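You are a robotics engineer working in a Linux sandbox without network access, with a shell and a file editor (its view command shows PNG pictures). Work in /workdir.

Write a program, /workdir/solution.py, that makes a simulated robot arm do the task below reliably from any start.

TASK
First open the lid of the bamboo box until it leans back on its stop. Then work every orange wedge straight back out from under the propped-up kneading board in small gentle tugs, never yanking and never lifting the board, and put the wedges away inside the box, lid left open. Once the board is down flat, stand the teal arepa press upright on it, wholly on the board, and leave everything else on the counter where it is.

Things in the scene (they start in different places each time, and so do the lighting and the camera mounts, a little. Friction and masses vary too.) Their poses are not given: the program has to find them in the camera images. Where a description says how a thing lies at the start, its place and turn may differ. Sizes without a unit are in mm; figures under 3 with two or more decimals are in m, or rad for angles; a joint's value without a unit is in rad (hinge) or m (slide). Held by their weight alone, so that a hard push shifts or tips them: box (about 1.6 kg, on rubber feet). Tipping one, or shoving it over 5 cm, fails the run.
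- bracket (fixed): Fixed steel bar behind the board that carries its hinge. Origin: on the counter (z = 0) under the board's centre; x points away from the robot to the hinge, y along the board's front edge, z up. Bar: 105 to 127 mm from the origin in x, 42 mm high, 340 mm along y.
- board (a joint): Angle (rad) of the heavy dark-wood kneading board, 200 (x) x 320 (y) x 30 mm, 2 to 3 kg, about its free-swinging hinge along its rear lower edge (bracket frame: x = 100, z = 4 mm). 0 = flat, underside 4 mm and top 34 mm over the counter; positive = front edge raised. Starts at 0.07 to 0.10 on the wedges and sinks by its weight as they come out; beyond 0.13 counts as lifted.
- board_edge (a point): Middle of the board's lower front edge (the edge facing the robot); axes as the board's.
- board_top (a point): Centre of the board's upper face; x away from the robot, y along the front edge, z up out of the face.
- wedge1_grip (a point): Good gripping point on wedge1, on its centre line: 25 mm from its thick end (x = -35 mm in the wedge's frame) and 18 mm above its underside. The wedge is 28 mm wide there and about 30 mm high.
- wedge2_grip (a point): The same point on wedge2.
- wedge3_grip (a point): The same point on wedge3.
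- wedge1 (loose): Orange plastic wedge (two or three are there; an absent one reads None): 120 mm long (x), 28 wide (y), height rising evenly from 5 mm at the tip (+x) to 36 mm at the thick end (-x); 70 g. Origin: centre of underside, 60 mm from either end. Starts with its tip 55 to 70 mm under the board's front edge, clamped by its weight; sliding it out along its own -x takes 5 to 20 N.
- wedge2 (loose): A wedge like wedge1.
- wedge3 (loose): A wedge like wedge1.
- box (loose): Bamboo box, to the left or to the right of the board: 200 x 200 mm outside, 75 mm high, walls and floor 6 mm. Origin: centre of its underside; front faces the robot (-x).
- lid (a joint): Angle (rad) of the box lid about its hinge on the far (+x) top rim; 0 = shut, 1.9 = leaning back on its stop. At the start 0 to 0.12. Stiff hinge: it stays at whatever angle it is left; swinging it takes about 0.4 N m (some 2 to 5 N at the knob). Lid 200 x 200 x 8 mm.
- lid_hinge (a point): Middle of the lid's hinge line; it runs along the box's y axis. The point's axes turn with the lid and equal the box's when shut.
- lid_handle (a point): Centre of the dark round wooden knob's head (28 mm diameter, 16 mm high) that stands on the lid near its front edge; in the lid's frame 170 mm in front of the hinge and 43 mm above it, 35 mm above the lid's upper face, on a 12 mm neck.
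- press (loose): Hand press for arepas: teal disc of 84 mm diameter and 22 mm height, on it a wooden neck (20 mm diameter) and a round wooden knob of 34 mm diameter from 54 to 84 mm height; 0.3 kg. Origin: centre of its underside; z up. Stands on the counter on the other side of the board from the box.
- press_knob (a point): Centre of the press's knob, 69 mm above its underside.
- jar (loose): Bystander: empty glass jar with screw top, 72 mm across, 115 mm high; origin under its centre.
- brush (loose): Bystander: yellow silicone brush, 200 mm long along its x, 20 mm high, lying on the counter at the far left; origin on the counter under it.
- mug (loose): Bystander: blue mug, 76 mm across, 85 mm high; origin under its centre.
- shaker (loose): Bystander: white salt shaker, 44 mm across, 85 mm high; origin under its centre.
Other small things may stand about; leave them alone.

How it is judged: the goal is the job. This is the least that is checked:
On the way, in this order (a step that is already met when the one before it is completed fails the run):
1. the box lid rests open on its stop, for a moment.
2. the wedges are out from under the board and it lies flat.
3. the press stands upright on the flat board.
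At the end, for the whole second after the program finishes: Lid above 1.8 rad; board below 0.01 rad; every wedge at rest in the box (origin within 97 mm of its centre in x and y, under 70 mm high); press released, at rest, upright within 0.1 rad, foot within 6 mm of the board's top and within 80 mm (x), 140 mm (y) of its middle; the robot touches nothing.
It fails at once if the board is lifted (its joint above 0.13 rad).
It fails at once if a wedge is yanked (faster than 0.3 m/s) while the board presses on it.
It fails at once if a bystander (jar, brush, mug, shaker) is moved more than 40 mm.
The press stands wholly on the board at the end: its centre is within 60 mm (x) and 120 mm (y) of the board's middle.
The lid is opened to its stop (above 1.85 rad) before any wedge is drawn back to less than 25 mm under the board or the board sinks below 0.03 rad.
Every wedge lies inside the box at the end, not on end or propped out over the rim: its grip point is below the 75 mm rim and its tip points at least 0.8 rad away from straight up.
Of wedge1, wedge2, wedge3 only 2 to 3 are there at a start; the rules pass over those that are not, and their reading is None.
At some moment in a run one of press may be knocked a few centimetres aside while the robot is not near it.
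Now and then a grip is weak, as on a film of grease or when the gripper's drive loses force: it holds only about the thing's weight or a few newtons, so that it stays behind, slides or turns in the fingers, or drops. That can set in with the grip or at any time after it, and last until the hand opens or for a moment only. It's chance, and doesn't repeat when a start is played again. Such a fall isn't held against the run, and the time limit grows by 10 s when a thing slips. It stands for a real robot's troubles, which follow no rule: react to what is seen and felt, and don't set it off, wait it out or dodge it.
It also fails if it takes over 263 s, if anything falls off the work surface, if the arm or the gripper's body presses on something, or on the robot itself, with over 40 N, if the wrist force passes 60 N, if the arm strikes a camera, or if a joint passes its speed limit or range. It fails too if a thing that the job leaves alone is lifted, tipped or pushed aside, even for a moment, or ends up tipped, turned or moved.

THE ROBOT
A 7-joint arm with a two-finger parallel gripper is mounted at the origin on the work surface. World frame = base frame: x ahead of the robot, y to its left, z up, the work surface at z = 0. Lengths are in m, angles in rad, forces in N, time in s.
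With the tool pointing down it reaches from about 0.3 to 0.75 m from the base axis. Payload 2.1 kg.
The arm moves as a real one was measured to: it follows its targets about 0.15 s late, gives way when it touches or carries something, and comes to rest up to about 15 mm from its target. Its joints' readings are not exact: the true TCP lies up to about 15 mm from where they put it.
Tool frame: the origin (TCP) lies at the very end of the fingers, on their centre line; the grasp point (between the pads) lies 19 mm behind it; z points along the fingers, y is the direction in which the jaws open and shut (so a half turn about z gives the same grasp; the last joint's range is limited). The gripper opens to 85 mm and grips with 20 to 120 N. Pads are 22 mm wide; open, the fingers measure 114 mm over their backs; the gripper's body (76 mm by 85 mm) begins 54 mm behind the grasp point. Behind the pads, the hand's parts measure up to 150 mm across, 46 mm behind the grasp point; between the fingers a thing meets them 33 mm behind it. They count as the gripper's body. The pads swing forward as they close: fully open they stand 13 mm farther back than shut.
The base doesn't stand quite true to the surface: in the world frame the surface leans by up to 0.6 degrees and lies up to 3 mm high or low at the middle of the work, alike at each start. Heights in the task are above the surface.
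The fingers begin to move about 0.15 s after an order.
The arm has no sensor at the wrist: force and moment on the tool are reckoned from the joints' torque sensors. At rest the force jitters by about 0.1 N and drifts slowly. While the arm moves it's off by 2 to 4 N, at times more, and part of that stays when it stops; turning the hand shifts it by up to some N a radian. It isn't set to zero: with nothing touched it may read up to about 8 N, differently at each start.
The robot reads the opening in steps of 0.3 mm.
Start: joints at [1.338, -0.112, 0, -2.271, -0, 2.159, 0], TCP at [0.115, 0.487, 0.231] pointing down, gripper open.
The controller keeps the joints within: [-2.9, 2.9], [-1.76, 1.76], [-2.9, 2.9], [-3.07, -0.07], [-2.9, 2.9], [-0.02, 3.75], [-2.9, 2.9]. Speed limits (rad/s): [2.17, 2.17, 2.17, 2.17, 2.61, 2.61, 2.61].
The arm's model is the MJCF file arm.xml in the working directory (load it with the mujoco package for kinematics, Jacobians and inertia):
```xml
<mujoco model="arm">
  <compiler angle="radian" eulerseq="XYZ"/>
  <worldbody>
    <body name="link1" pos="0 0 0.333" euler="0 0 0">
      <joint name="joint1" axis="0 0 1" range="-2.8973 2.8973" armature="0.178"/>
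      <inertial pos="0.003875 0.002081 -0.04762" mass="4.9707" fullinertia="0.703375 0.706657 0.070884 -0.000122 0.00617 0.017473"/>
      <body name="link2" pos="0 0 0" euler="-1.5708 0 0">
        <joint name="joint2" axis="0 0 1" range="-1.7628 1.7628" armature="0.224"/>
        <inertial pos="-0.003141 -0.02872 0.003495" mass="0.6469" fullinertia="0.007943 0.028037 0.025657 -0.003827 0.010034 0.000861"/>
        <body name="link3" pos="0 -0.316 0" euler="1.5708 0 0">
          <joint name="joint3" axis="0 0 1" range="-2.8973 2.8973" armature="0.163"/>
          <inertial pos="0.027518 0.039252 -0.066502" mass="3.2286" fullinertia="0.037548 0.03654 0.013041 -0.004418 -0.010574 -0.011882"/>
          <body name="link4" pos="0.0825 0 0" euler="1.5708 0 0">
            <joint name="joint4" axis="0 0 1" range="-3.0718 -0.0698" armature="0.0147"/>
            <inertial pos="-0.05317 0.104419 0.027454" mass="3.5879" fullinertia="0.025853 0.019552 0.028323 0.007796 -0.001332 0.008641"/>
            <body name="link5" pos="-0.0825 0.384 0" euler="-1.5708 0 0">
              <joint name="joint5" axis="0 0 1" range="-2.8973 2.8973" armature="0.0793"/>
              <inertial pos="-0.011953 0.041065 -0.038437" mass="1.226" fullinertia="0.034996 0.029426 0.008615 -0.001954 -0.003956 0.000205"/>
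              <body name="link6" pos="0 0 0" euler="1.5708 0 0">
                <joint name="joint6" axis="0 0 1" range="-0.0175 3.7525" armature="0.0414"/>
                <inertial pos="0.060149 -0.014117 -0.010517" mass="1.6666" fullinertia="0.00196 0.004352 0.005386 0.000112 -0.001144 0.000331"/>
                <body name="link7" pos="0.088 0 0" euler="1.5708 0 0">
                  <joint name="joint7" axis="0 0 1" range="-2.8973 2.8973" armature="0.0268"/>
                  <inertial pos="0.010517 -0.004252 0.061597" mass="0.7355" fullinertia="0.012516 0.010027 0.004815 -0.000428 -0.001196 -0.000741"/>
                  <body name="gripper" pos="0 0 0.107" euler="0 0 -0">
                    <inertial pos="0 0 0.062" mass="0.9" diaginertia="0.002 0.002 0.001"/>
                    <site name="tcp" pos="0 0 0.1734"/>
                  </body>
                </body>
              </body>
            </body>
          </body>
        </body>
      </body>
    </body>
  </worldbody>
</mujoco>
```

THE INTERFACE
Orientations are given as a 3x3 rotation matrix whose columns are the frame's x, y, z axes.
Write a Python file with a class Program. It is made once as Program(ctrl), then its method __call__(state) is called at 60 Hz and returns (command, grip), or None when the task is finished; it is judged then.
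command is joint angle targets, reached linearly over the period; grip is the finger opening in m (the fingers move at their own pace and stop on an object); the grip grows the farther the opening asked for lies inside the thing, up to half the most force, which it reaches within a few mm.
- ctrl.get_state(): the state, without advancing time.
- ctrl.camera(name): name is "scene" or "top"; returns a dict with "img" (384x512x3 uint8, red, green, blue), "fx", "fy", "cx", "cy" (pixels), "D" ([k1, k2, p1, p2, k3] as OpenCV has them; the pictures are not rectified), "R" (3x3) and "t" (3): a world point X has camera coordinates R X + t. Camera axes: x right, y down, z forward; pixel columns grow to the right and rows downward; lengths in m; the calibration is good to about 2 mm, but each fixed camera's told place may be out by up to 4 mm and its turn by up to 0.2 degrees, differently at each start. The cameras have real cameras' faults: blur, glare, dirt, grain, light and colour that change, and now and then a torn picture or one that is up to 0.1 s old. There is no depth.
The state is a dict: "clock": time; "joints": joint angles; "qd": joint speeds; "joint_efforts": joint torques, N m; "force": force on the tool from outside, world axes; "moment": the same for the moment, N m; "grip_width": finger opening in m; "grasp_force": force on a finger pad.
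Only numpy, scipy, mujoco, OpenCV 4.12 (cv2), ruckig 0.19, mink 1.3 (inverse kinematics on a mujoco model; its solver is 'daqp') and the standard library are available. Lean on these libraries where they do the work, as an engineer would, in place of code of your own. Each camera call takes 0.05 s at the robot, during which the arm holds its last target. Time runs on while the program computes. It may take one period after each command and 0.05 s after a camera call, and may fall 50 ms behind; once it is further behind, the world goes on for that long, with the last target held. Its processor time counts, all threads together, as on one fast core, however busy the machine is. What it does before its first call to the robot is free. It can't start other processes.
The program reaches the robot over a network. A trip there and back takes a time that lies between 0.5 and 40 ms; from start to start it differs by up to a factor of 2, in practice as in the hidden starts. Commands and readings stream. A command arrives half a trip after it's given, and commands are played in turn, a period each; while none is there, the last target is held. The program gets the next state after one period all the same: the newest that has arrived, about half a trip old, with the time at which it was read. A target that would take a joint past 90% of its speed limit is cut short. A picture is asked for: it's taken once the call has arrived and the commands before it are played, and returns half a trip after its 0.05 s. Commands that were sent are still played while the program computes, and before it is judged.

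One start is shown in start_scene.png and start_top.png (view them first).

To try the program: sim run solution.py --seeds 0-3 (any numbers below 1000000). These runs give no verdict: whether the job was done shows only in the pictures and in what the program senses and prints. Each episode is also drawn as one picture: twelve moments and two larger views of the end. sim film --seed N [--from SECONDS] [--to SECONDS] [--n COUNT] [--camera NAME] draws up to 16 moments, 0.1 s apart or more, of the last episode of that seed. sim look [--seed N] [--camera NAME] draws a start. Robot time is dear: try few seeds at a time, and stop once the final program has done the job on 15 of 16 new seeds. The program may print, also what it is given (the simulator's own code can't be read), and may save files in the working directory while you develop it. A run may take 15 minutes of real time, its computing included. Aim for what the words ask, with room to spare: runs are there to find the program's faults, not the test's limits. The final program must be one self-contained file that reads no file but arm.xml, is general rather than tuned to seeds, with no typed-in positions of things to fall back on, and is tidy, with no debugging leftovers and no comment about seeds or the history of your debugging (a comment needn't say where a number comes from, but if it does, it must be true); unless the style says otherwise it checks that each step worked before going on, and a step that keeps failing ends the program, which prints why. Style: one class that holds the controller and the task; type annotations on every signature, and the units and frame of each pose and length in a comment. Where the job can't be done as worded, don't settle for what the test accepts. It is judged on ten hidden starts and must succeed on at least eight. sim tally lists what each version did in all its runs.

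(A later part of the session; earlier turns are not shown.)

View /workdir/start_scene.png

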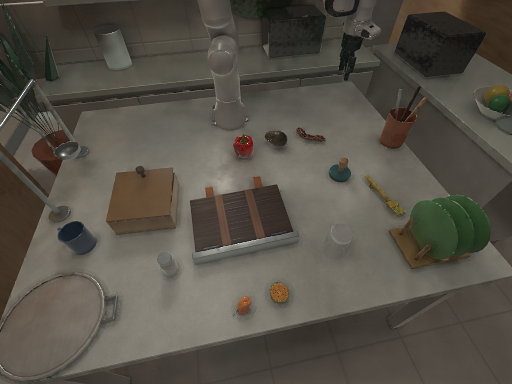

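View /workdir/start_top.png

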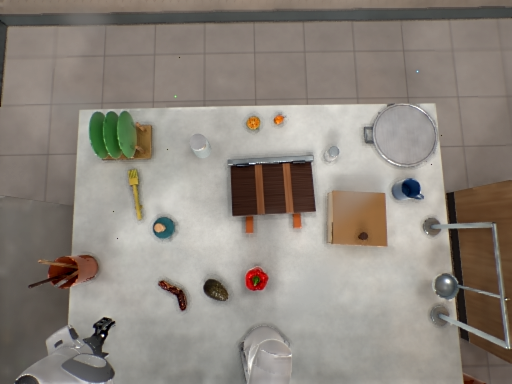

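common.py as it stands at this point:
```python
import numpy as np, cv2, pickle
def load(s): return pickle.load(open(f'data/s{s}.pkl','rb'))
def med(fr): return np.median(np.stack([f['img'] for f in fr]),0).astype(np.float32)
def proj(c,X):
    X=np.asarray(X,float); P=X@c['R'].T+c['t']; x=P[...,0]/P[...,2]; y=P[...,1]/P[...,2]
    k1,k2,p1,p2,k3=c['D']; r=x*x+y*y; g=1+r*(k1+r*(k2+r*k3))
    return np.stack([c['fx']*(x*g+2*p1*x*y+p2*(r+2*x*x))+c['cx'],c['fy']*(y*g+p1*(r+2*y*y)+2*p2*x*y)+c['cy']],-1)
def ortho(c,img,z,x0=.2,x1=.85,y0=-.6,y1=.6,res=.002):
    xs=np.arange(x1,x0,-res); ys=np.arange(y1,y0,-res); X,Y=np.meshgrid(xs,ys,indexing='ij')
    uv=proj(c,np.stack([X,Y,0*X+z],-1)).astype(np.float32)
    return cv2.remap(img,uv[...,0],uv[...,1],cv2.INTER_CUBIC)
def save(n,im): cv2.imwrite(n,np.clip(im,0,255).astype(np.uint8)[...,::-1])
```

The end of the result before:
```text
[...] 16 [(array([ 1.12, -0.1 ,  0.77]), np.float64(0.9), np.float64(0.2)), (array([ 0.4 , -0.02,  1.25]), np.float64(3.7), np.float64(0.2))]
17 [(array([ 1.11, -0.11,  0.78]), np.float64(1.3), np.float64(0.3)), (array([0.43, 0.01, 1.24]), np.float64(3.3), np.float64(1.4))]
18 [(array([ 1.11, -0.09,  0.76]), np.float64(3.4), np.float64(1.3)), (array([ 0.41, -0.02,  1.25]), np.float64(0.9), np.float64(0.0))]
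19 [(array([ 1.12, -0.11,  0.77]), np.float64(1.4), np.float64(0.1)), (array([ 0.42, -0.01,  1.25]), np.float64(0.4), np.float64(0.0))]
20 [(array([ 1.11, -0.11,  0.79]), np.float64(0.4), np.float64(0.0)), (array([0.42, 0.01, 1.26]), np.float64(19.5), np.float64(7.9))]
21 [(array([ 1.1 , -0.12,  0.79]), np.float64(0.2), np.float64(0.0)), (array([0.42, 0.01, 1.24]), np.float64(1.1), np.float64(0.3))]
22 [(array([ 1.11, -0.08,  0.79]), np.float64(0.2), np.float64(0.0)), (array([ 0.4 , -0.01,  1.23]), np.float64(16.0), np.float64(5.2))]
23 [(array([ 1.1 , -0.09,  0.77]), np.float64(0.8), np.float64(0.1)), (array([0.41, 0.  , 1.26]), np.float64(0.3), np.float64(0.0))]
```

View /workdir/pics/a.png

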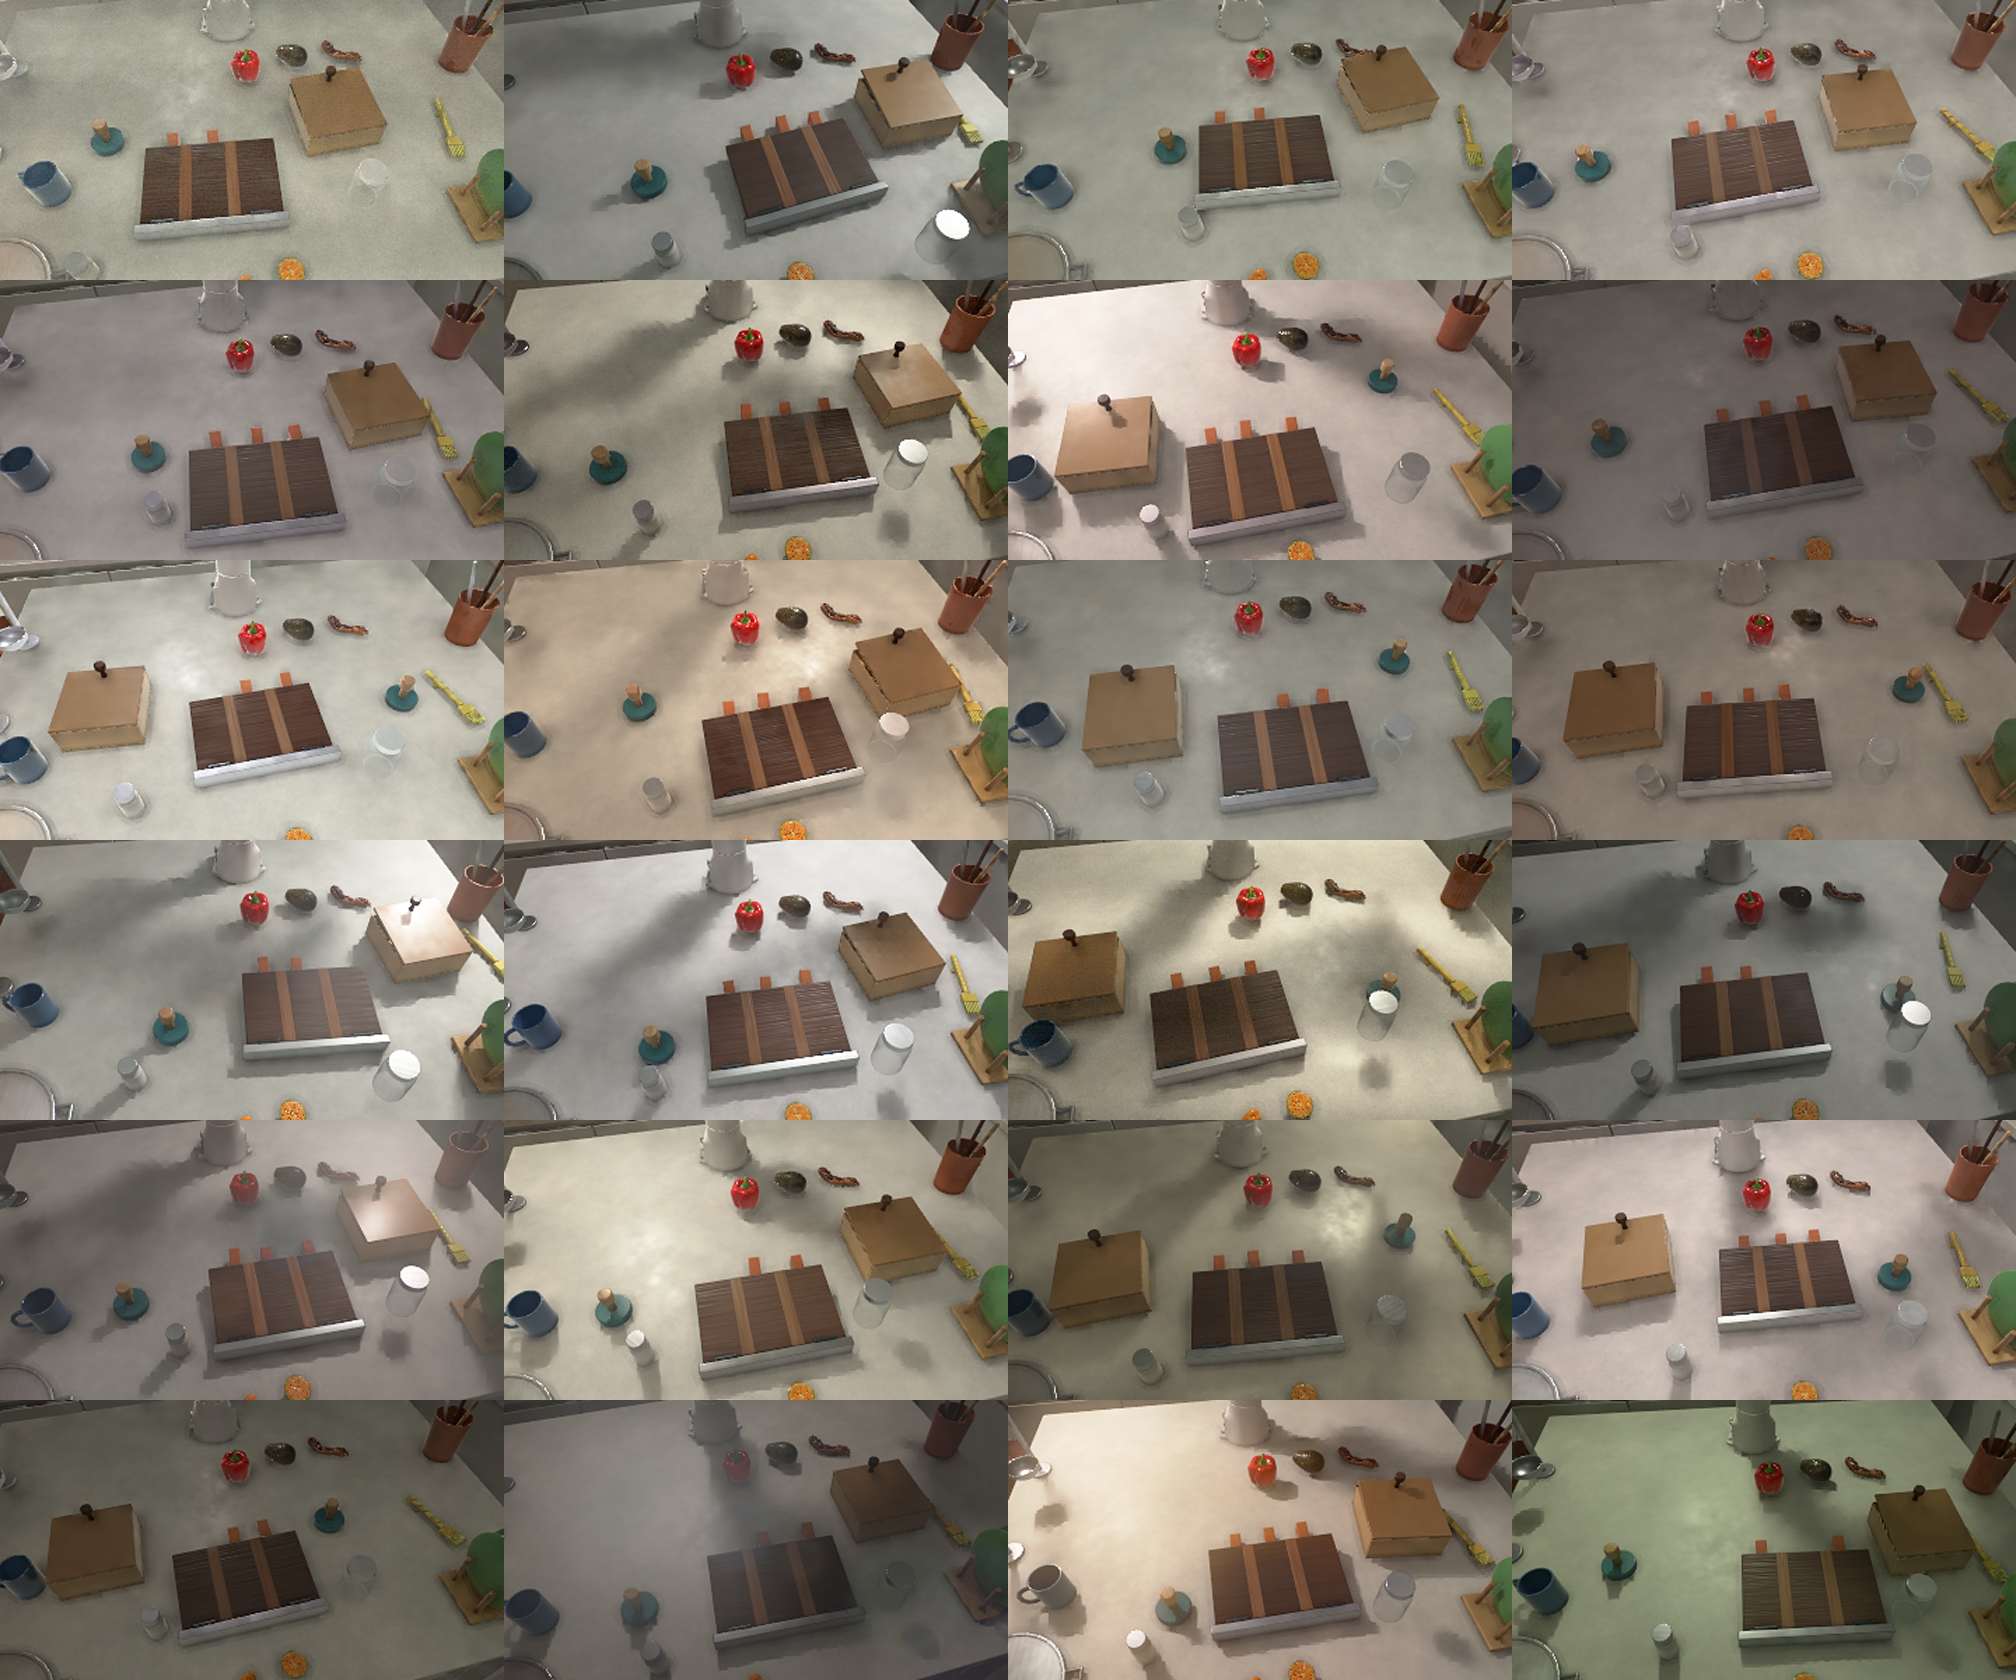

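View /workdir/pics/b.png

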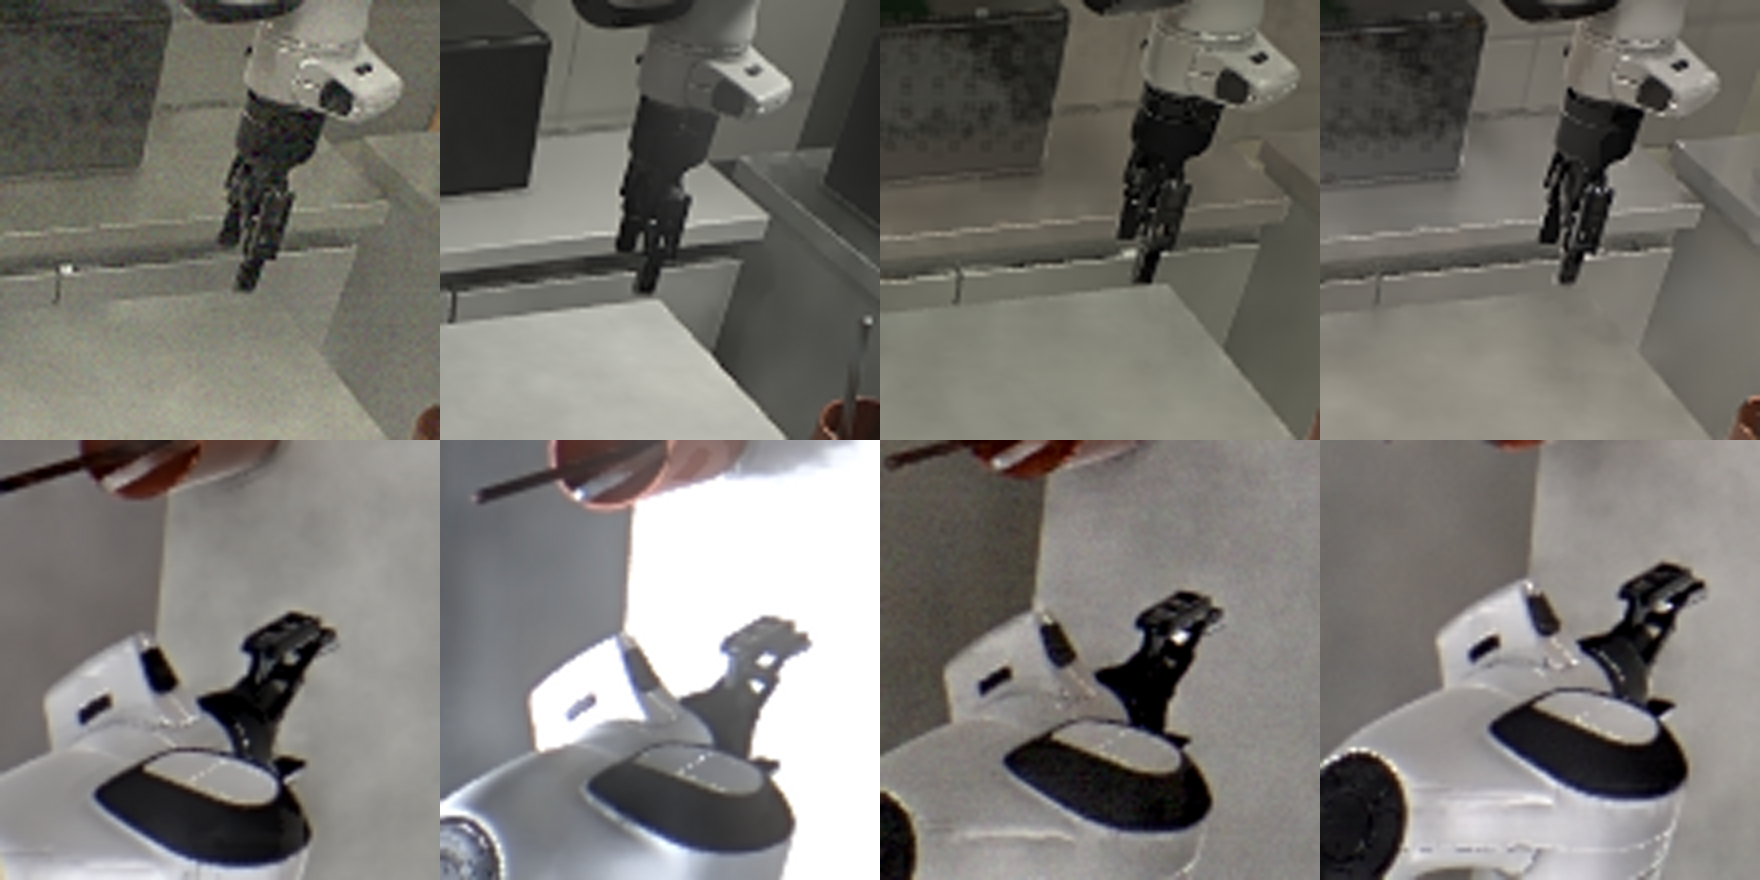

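```bash
cd /workdir; cat > exp1.py <<'E'
import numpy as np, pickle, time, mujoco, mink
from scipy.spatial.transform import Rotation as Ro
def down(yaw,pitch=0,roll=0): return Ro.from_euler('ZYX',[yaw,-pitch,np.pi+roll]).as_matrix()
class Program:
    def __init__(s, ctrl):
        s.c=ctrl; s.m=mujoco.MjModel.from_xml_path('arm.xml'); s.cf=mink.Configuration(s.m); s.d=mujoco.MjData(s.m)
        s.t=mink.FrameTask('tcp','site',1,.3,lm_damping=1e-3); s.po=mink.PostureTask(s.m,[0,0,.01,0,0,0,0],gain=.05); s.po.set_target(np.zeros(7))
        s.g=s.run(); s.log=[]; s.pics=[]; s.w=.085; s.tag=''
    def fk(s,q):
        s.d.qpos[:]=q; mujoco.mj_kinematics(s.m,s.d); return s.d.site_xpos[0].copy(), s.d.site_xmat[0].reshape(3,3).copy()
    def ik(s,p,R):
        s.p,s.R=p,R
        s.t.set_target(mink.SE3.from_rotation_and_translation(mink.SO3.from_matrix(R),p))
        for i in range(2): s.cf.integrate_inplace(mink.solve_ik(s.cf,[s.t,s.po],1/60,'daqp',damping=1e-5),1/60)
    def move(s,p,R,T,lin=False,stop=None):
        p0,R0=s.p,s.R; rv=Ro.from_matrix(R@R0.T).as_rotvec(); n=int(T*60)
        for i in range(1,n+1):
            u=i/n; u=u if lin else u**3*(10-15*u+6*u*u)
            s.ik(p0+(np.array(p)-p0)*u,Ro.from_rotvec(rv*u).as_matrix()@R0); yield
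            if stop and stop(): return
    def wait(s,T):
        for i in range(int(T*60)): yield
    def snap(s):
        d={'scene':[],'top':[]}
        for i in range(3):
            for k in d: d[k].append(s.c.camera(k))
            yield
        s.pics.append((d,s.st))
    def run(s):
        s.cf.update(s.st['joints']); s.p,s.R=s.fk(s.st['joints']); print(s.R.round(2))
        yield from s.snap()
        for p,R in [([.4,.35,.2],down(.5)),([.4,.35,.2],down(0)),([.42,.35,.2],down(.3,.7)),([.38,0,.13],down(0)),([.40,0,.14],down(0,.6)),([.4,-.35,.2],down(0)),([.42,-.35,.2],down(-.3,.7)),([.36,-.08,.2],down(0))]:
            s.w=.085
            yield from s.move(p,R,2); yield from s.wait(1); yield from s.snap()
            print((s.fk(s.st['joints'])[0]-p).round(4),(s.st['joints']-s.cf.q).round(4),s.st['force'].round(1))
            s.w=0; yield from s.wait(1); yield from s.snap()
        yield from s.move([.36,-.08,.04],down(0),1.5); yield from s.wait(.5)
        f=s.st['force'][2]
        yield from s.move([.36,-.08,-.04],down(0),4,True,lambda:s.st['force'][2]-f>15); yield from s.wait(.5); yield from s.snap()
        yield from s.move([.36,-.08,.04],down(0),2,True)
        for p in ([.34,-.08,.04],[.36,-.08,.04],[.36,-.1,.04],[.36,-.08,.04]): yield from s.move(p,down(0),1,True); yield from s.wait(.4)
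    def __call__(s, st):
        s.st=st
        try: next(s.g)
        except StopIteration:
            f='data/e_%d.pkl'%int(time.time()*1000); pickle.dump((s.log,s.pics),open(f,'wb')); print(f); return None
        s.log.append(dict(st,qc=s.cf.q.copy(),pc=s.p,pm=s.fk(st['joints'])[0],w=s.w))
        return s.cf.q.copy(),s.w
E
cat > ren.py <<'E'
import re,os,sys
t=open('o.txt').read()
for b in re.split(r'(?m)^(?=seed \d+: )',t):
    m=re.match(r'seed (\d+): .*?(data/\w_\d+.pkl)',b,re.S)
    if m: os.rename(m[2],f'data/{sys.argv[1]}{m[1]}.pkl')
print(t)
E
time sim run exp1.py --seeds 0-2 > o.txt; python ren.py e
cat >> common.py <<'E'
def plot(name,t,rows,W=1700,H=190):
    out=[]
    cols=[(220,0,0),(0,150,0),(0,0,230),(0,0,0),(200,0,200),(0,170,170),(200,140,0)]
    t=np.asarray(t)
    for lab,Y in rows:
        Y=np.asarray(Y,float).reshape(len(t),-1); im=np.full((H,W,3),255,np.uint8); lo,hi=Y.min(),Y.max()+1e-9
        fx=lambda v:60+(v-t[0])/(t[-1]-t[0])*(W-70); fy=lambda v:H-15-(v-lo)/(hi-lo)*(H-30)
        for v in np.linspace(lo,hi,5): cv2.line(im,(60,int(fy(v))),(W,int(fy(v))),(225,)*3); cv2.putText(im,'%.3g'%v,(0,int(fy(v))+4),0,.4,(0,0,0))
        st=max(1,int((t[-1]-t[0])/25))
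        for v in np.arange(np.ceil(t[0]),t[-1],st): cv2.line(im,(int(fx(v)),0),(int(fx(v)),H),(225,)*3); cv2.putText(im,'%d'%v,(int(fx(v)),H-2),0,.4,(0,0,0))
        for j in range(Y.shape[1]): cv2.polylines(im,[np.stack([fx(t),fy(Y[:,j])],1).astype(np.int32)],False,cols[j%7],1,cv2.LINE_AA)
        cv2.putText(im,lab,(70,12),0,.5,(0,0,0)); out.append(im)
    save(name,np.vstack(out))
E
python - <<'E'
from common import *
L,P=pickle.load(open('data/e0.pkl','rb')); g=lambda k:np.array([l[k] for l in L])
plot('pics/a.png',g('clock'),[('pc',g('pc')),('err mm (lag 9)',1000*(g('pm')-np.vstack([g('pc')[:9],g('pc')[:-9]]))),('qerr',g('joints')-np.vstack([g('qc')[:9],g('qc')[:-9]])),('F',g('force')),('M',g('moment')),('w',np.c_[g('w'),g('grip_width')]),('gf',g('grasp_force'))])
E
```

View /workdir/pics/a.png

```text
seed 0: ran (53.03 s, 0.07 s of it while the program computed)
  peaks (forces smoothed over 0.04 s; joint_speed as a share of its limit): {'wrist_N': 6.37, 'joint_speed': 0.96}
  printed:
    [[ 0.23  0.97 -0.  ]
     [ 0.97 -0.23 -0.  ]
     [-0.   -0.   -1.  ]]
    [-0.0046 -0.005   0.0002] [ 0.0179 -0.0141 -0.0194 -0.0151 -0.     -0.0066 -0.0154] [ 4.2 -0.6 -2.9]
    [-0.0046 -0.005   0.0002] [ 0.0182 -0.0141 -0.0195 -0.015   0.     -0.0066 -0.0153] [ 5.5 -2.3 -3.2]
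    [-0.0011 -0.0029 -0.0066] [ 0.0094  0.0084  0.0025 -0.0018  0.0326 -0.0277 -0.0283] [2.4 0.  0.6]
    [-0.     -0.0009 -0.0006] [ 0.0191 -0.0125 -0.0187 -0.0205 -0.0254  0.0296  0.0267] [ 4.1 -3.1 -1.9]
    [ 0.0037 -0.005  -0.0004] [ 0.0241  0.0015 -0.0101  0.0123  0.0188 -0.0401 -0.0191] [ 3.4 -1.7  0.5]
    [-0.0149  0.017  -0.0456] [-0.0186 -0.0237  0.0197 -0.0302  0.0141 -0.0396  0.0026] [ 3.8 -2.4 -1.9]
    [ 0.0012  0.003  -0.0043] [-0.0197  0.022   0.0205  0.0189 -0.026   0.018   0.025 ] [ 3.6 -3.4  0.5]
    [-0.0059  0.0058 -0.0478] [ 0.0164  0.0138 -0.0201 -0.0007  0.0158 -0.0038 -0.0229] [ 5.1 -1.8 -1.3]
    data/e_1799216192387.pkl
seed 1: ran (53.07 s, 0.12 s of it while the program computed)
  peaks (forces smoothed over 0.04 s; joint_speed as a share of its limit): {'wrist_N': 6.37, 'joint_speed': 0.96}
  printed:
    [[ 0.23  0.97 -0.  ]
     [ 0.97 -0.23 -0.  ]
     [-0.   -0.   -1.  ]]
    [-0.0046 -0.005   0.0002] [ 0.0179 -0.0141 -0.0194 -0.0151 -0.     -0.0066 -0.0154] [-3.2 -1.  -1.1]
    [-0.0046 -0.005   0.0002] [ 0.0182 -0.0141 -0.0195 -0.015   0.     -0.0066 -0.0153] [-4.4 -2.   0.5]
    [-0.0011 -0.0029 -0.0065] [ 0.0094  0.0084  0.0025 -0.0018  0.0326 -0.0277 -0.0283] [-3.9 -2.  -0.6]
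    [-0.     -0.0009 -0.0006] [ 0.0191 -0.0125 -0.0187 -0.0205 -0.0254  0.0296  0.0267] [-3.5 -0.9  0. ]
    [ 0.0037 -0.005  -0.0004] [ 0.0241  0.0015 -0.0101  0.0123  0.0188 -0.0401 -0.0191] [-4.1 -1.4 -2. ]
    [-0.0149  0.017  -0.0456] [-0.0186 -0.0237  0.0197 -0.0302  0.0141 -0.0396  0.0026] [-3.9 -1.2 -1.5]
    [ 0.0012  0.003  -0.0043] [-0.0197  0.022   0.0205  0.0189 -0.026   0.018   0.025 ] [-6.  -0.5 -2.5]
    [-0.0059  0.0058 -0.0478] [ 0.0164  0.0137 -0.0201 -0.0007  0.0158 -0.0038 -0.0229] [-3.8 -1.7 -1. ]
    data/e_1799216190386.pkl
seed 2: ran (53.3 s, 0.19 s of it while the program computed)
  peaks (forces smoothed over 0.04 s; joint_speed as a share of its limit): {'wrist_N': 6.38, 'joint_speed': 0.96}
  printed:
    [[ 0.23  0.97 -0.  ]
     [ 0.97 -0.23 -0.  ]
     [-0.   -0.   -1.  ]]
    [-0.0046 -0.005   0.0002] [ 0.0179 -0.0141 -0.0194 -0.0151 -0.     -0.0066 -0.0154] [-0.2 -1.6 -2. ]
    [-0.0046 -0.005   0.0002] [ 0.0182 -0.0141 -0.0195 -0.015   0.     -0.0066 -0.0153] [-2.5 -0.6 -2.3]
    [-0.0011 -0.0029 -0.0065] [ 0.0094  0.0084  0.0025 -0.0018  0.0326 -0.0277 -0.0283] [-0.7 -1.8 -2.1]
    [-0.     -0.0009 -0.0006] [ 0.0191 -0.0125 -0.0187 -0.0205 -0.0254  0.0296  0.0267] [-1.5 -0.7 -3.2]
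    [ 0.0037 -0.005  -0.0004] [ 0.0241  0.0015 -0.0101  0.0123  0.0188 -0.0401 -0.0191] [-0.7 -1.7 -1.9]
    [-0.0149  0.017  -0.0456] [-0.0186 -0.0237  0.0197 -0.0302  0.0142 -0.0396  0.0026] [-2.  -1.7 -1.6]
    [ 0.0012  0.003  -0.0043] [-0.0198  0.022   0.0205  0.0189 -0.026   0.018   0.025 ] [-1.9  0.2 -2.9]
    [-0.0059  0.0058 -0.0478] [ 0.0164  0.0138 -0.0201 -0.0007  0.0158 -0.0038 -0.0229] [-1.5 -1.3 -1.7]
    data/e_1799216189600.pkl
seed 0 drawn, picture: /workdir/pics/film_27_0.png
seed 1 drawn, picture: /workdir/pics/film_27_1.png
seed 2 drawn, picture: /workdir/pics/film_27_2.png
3 run


real	1m26.865s
user	0m0.026s
sys	0m0.009s
```

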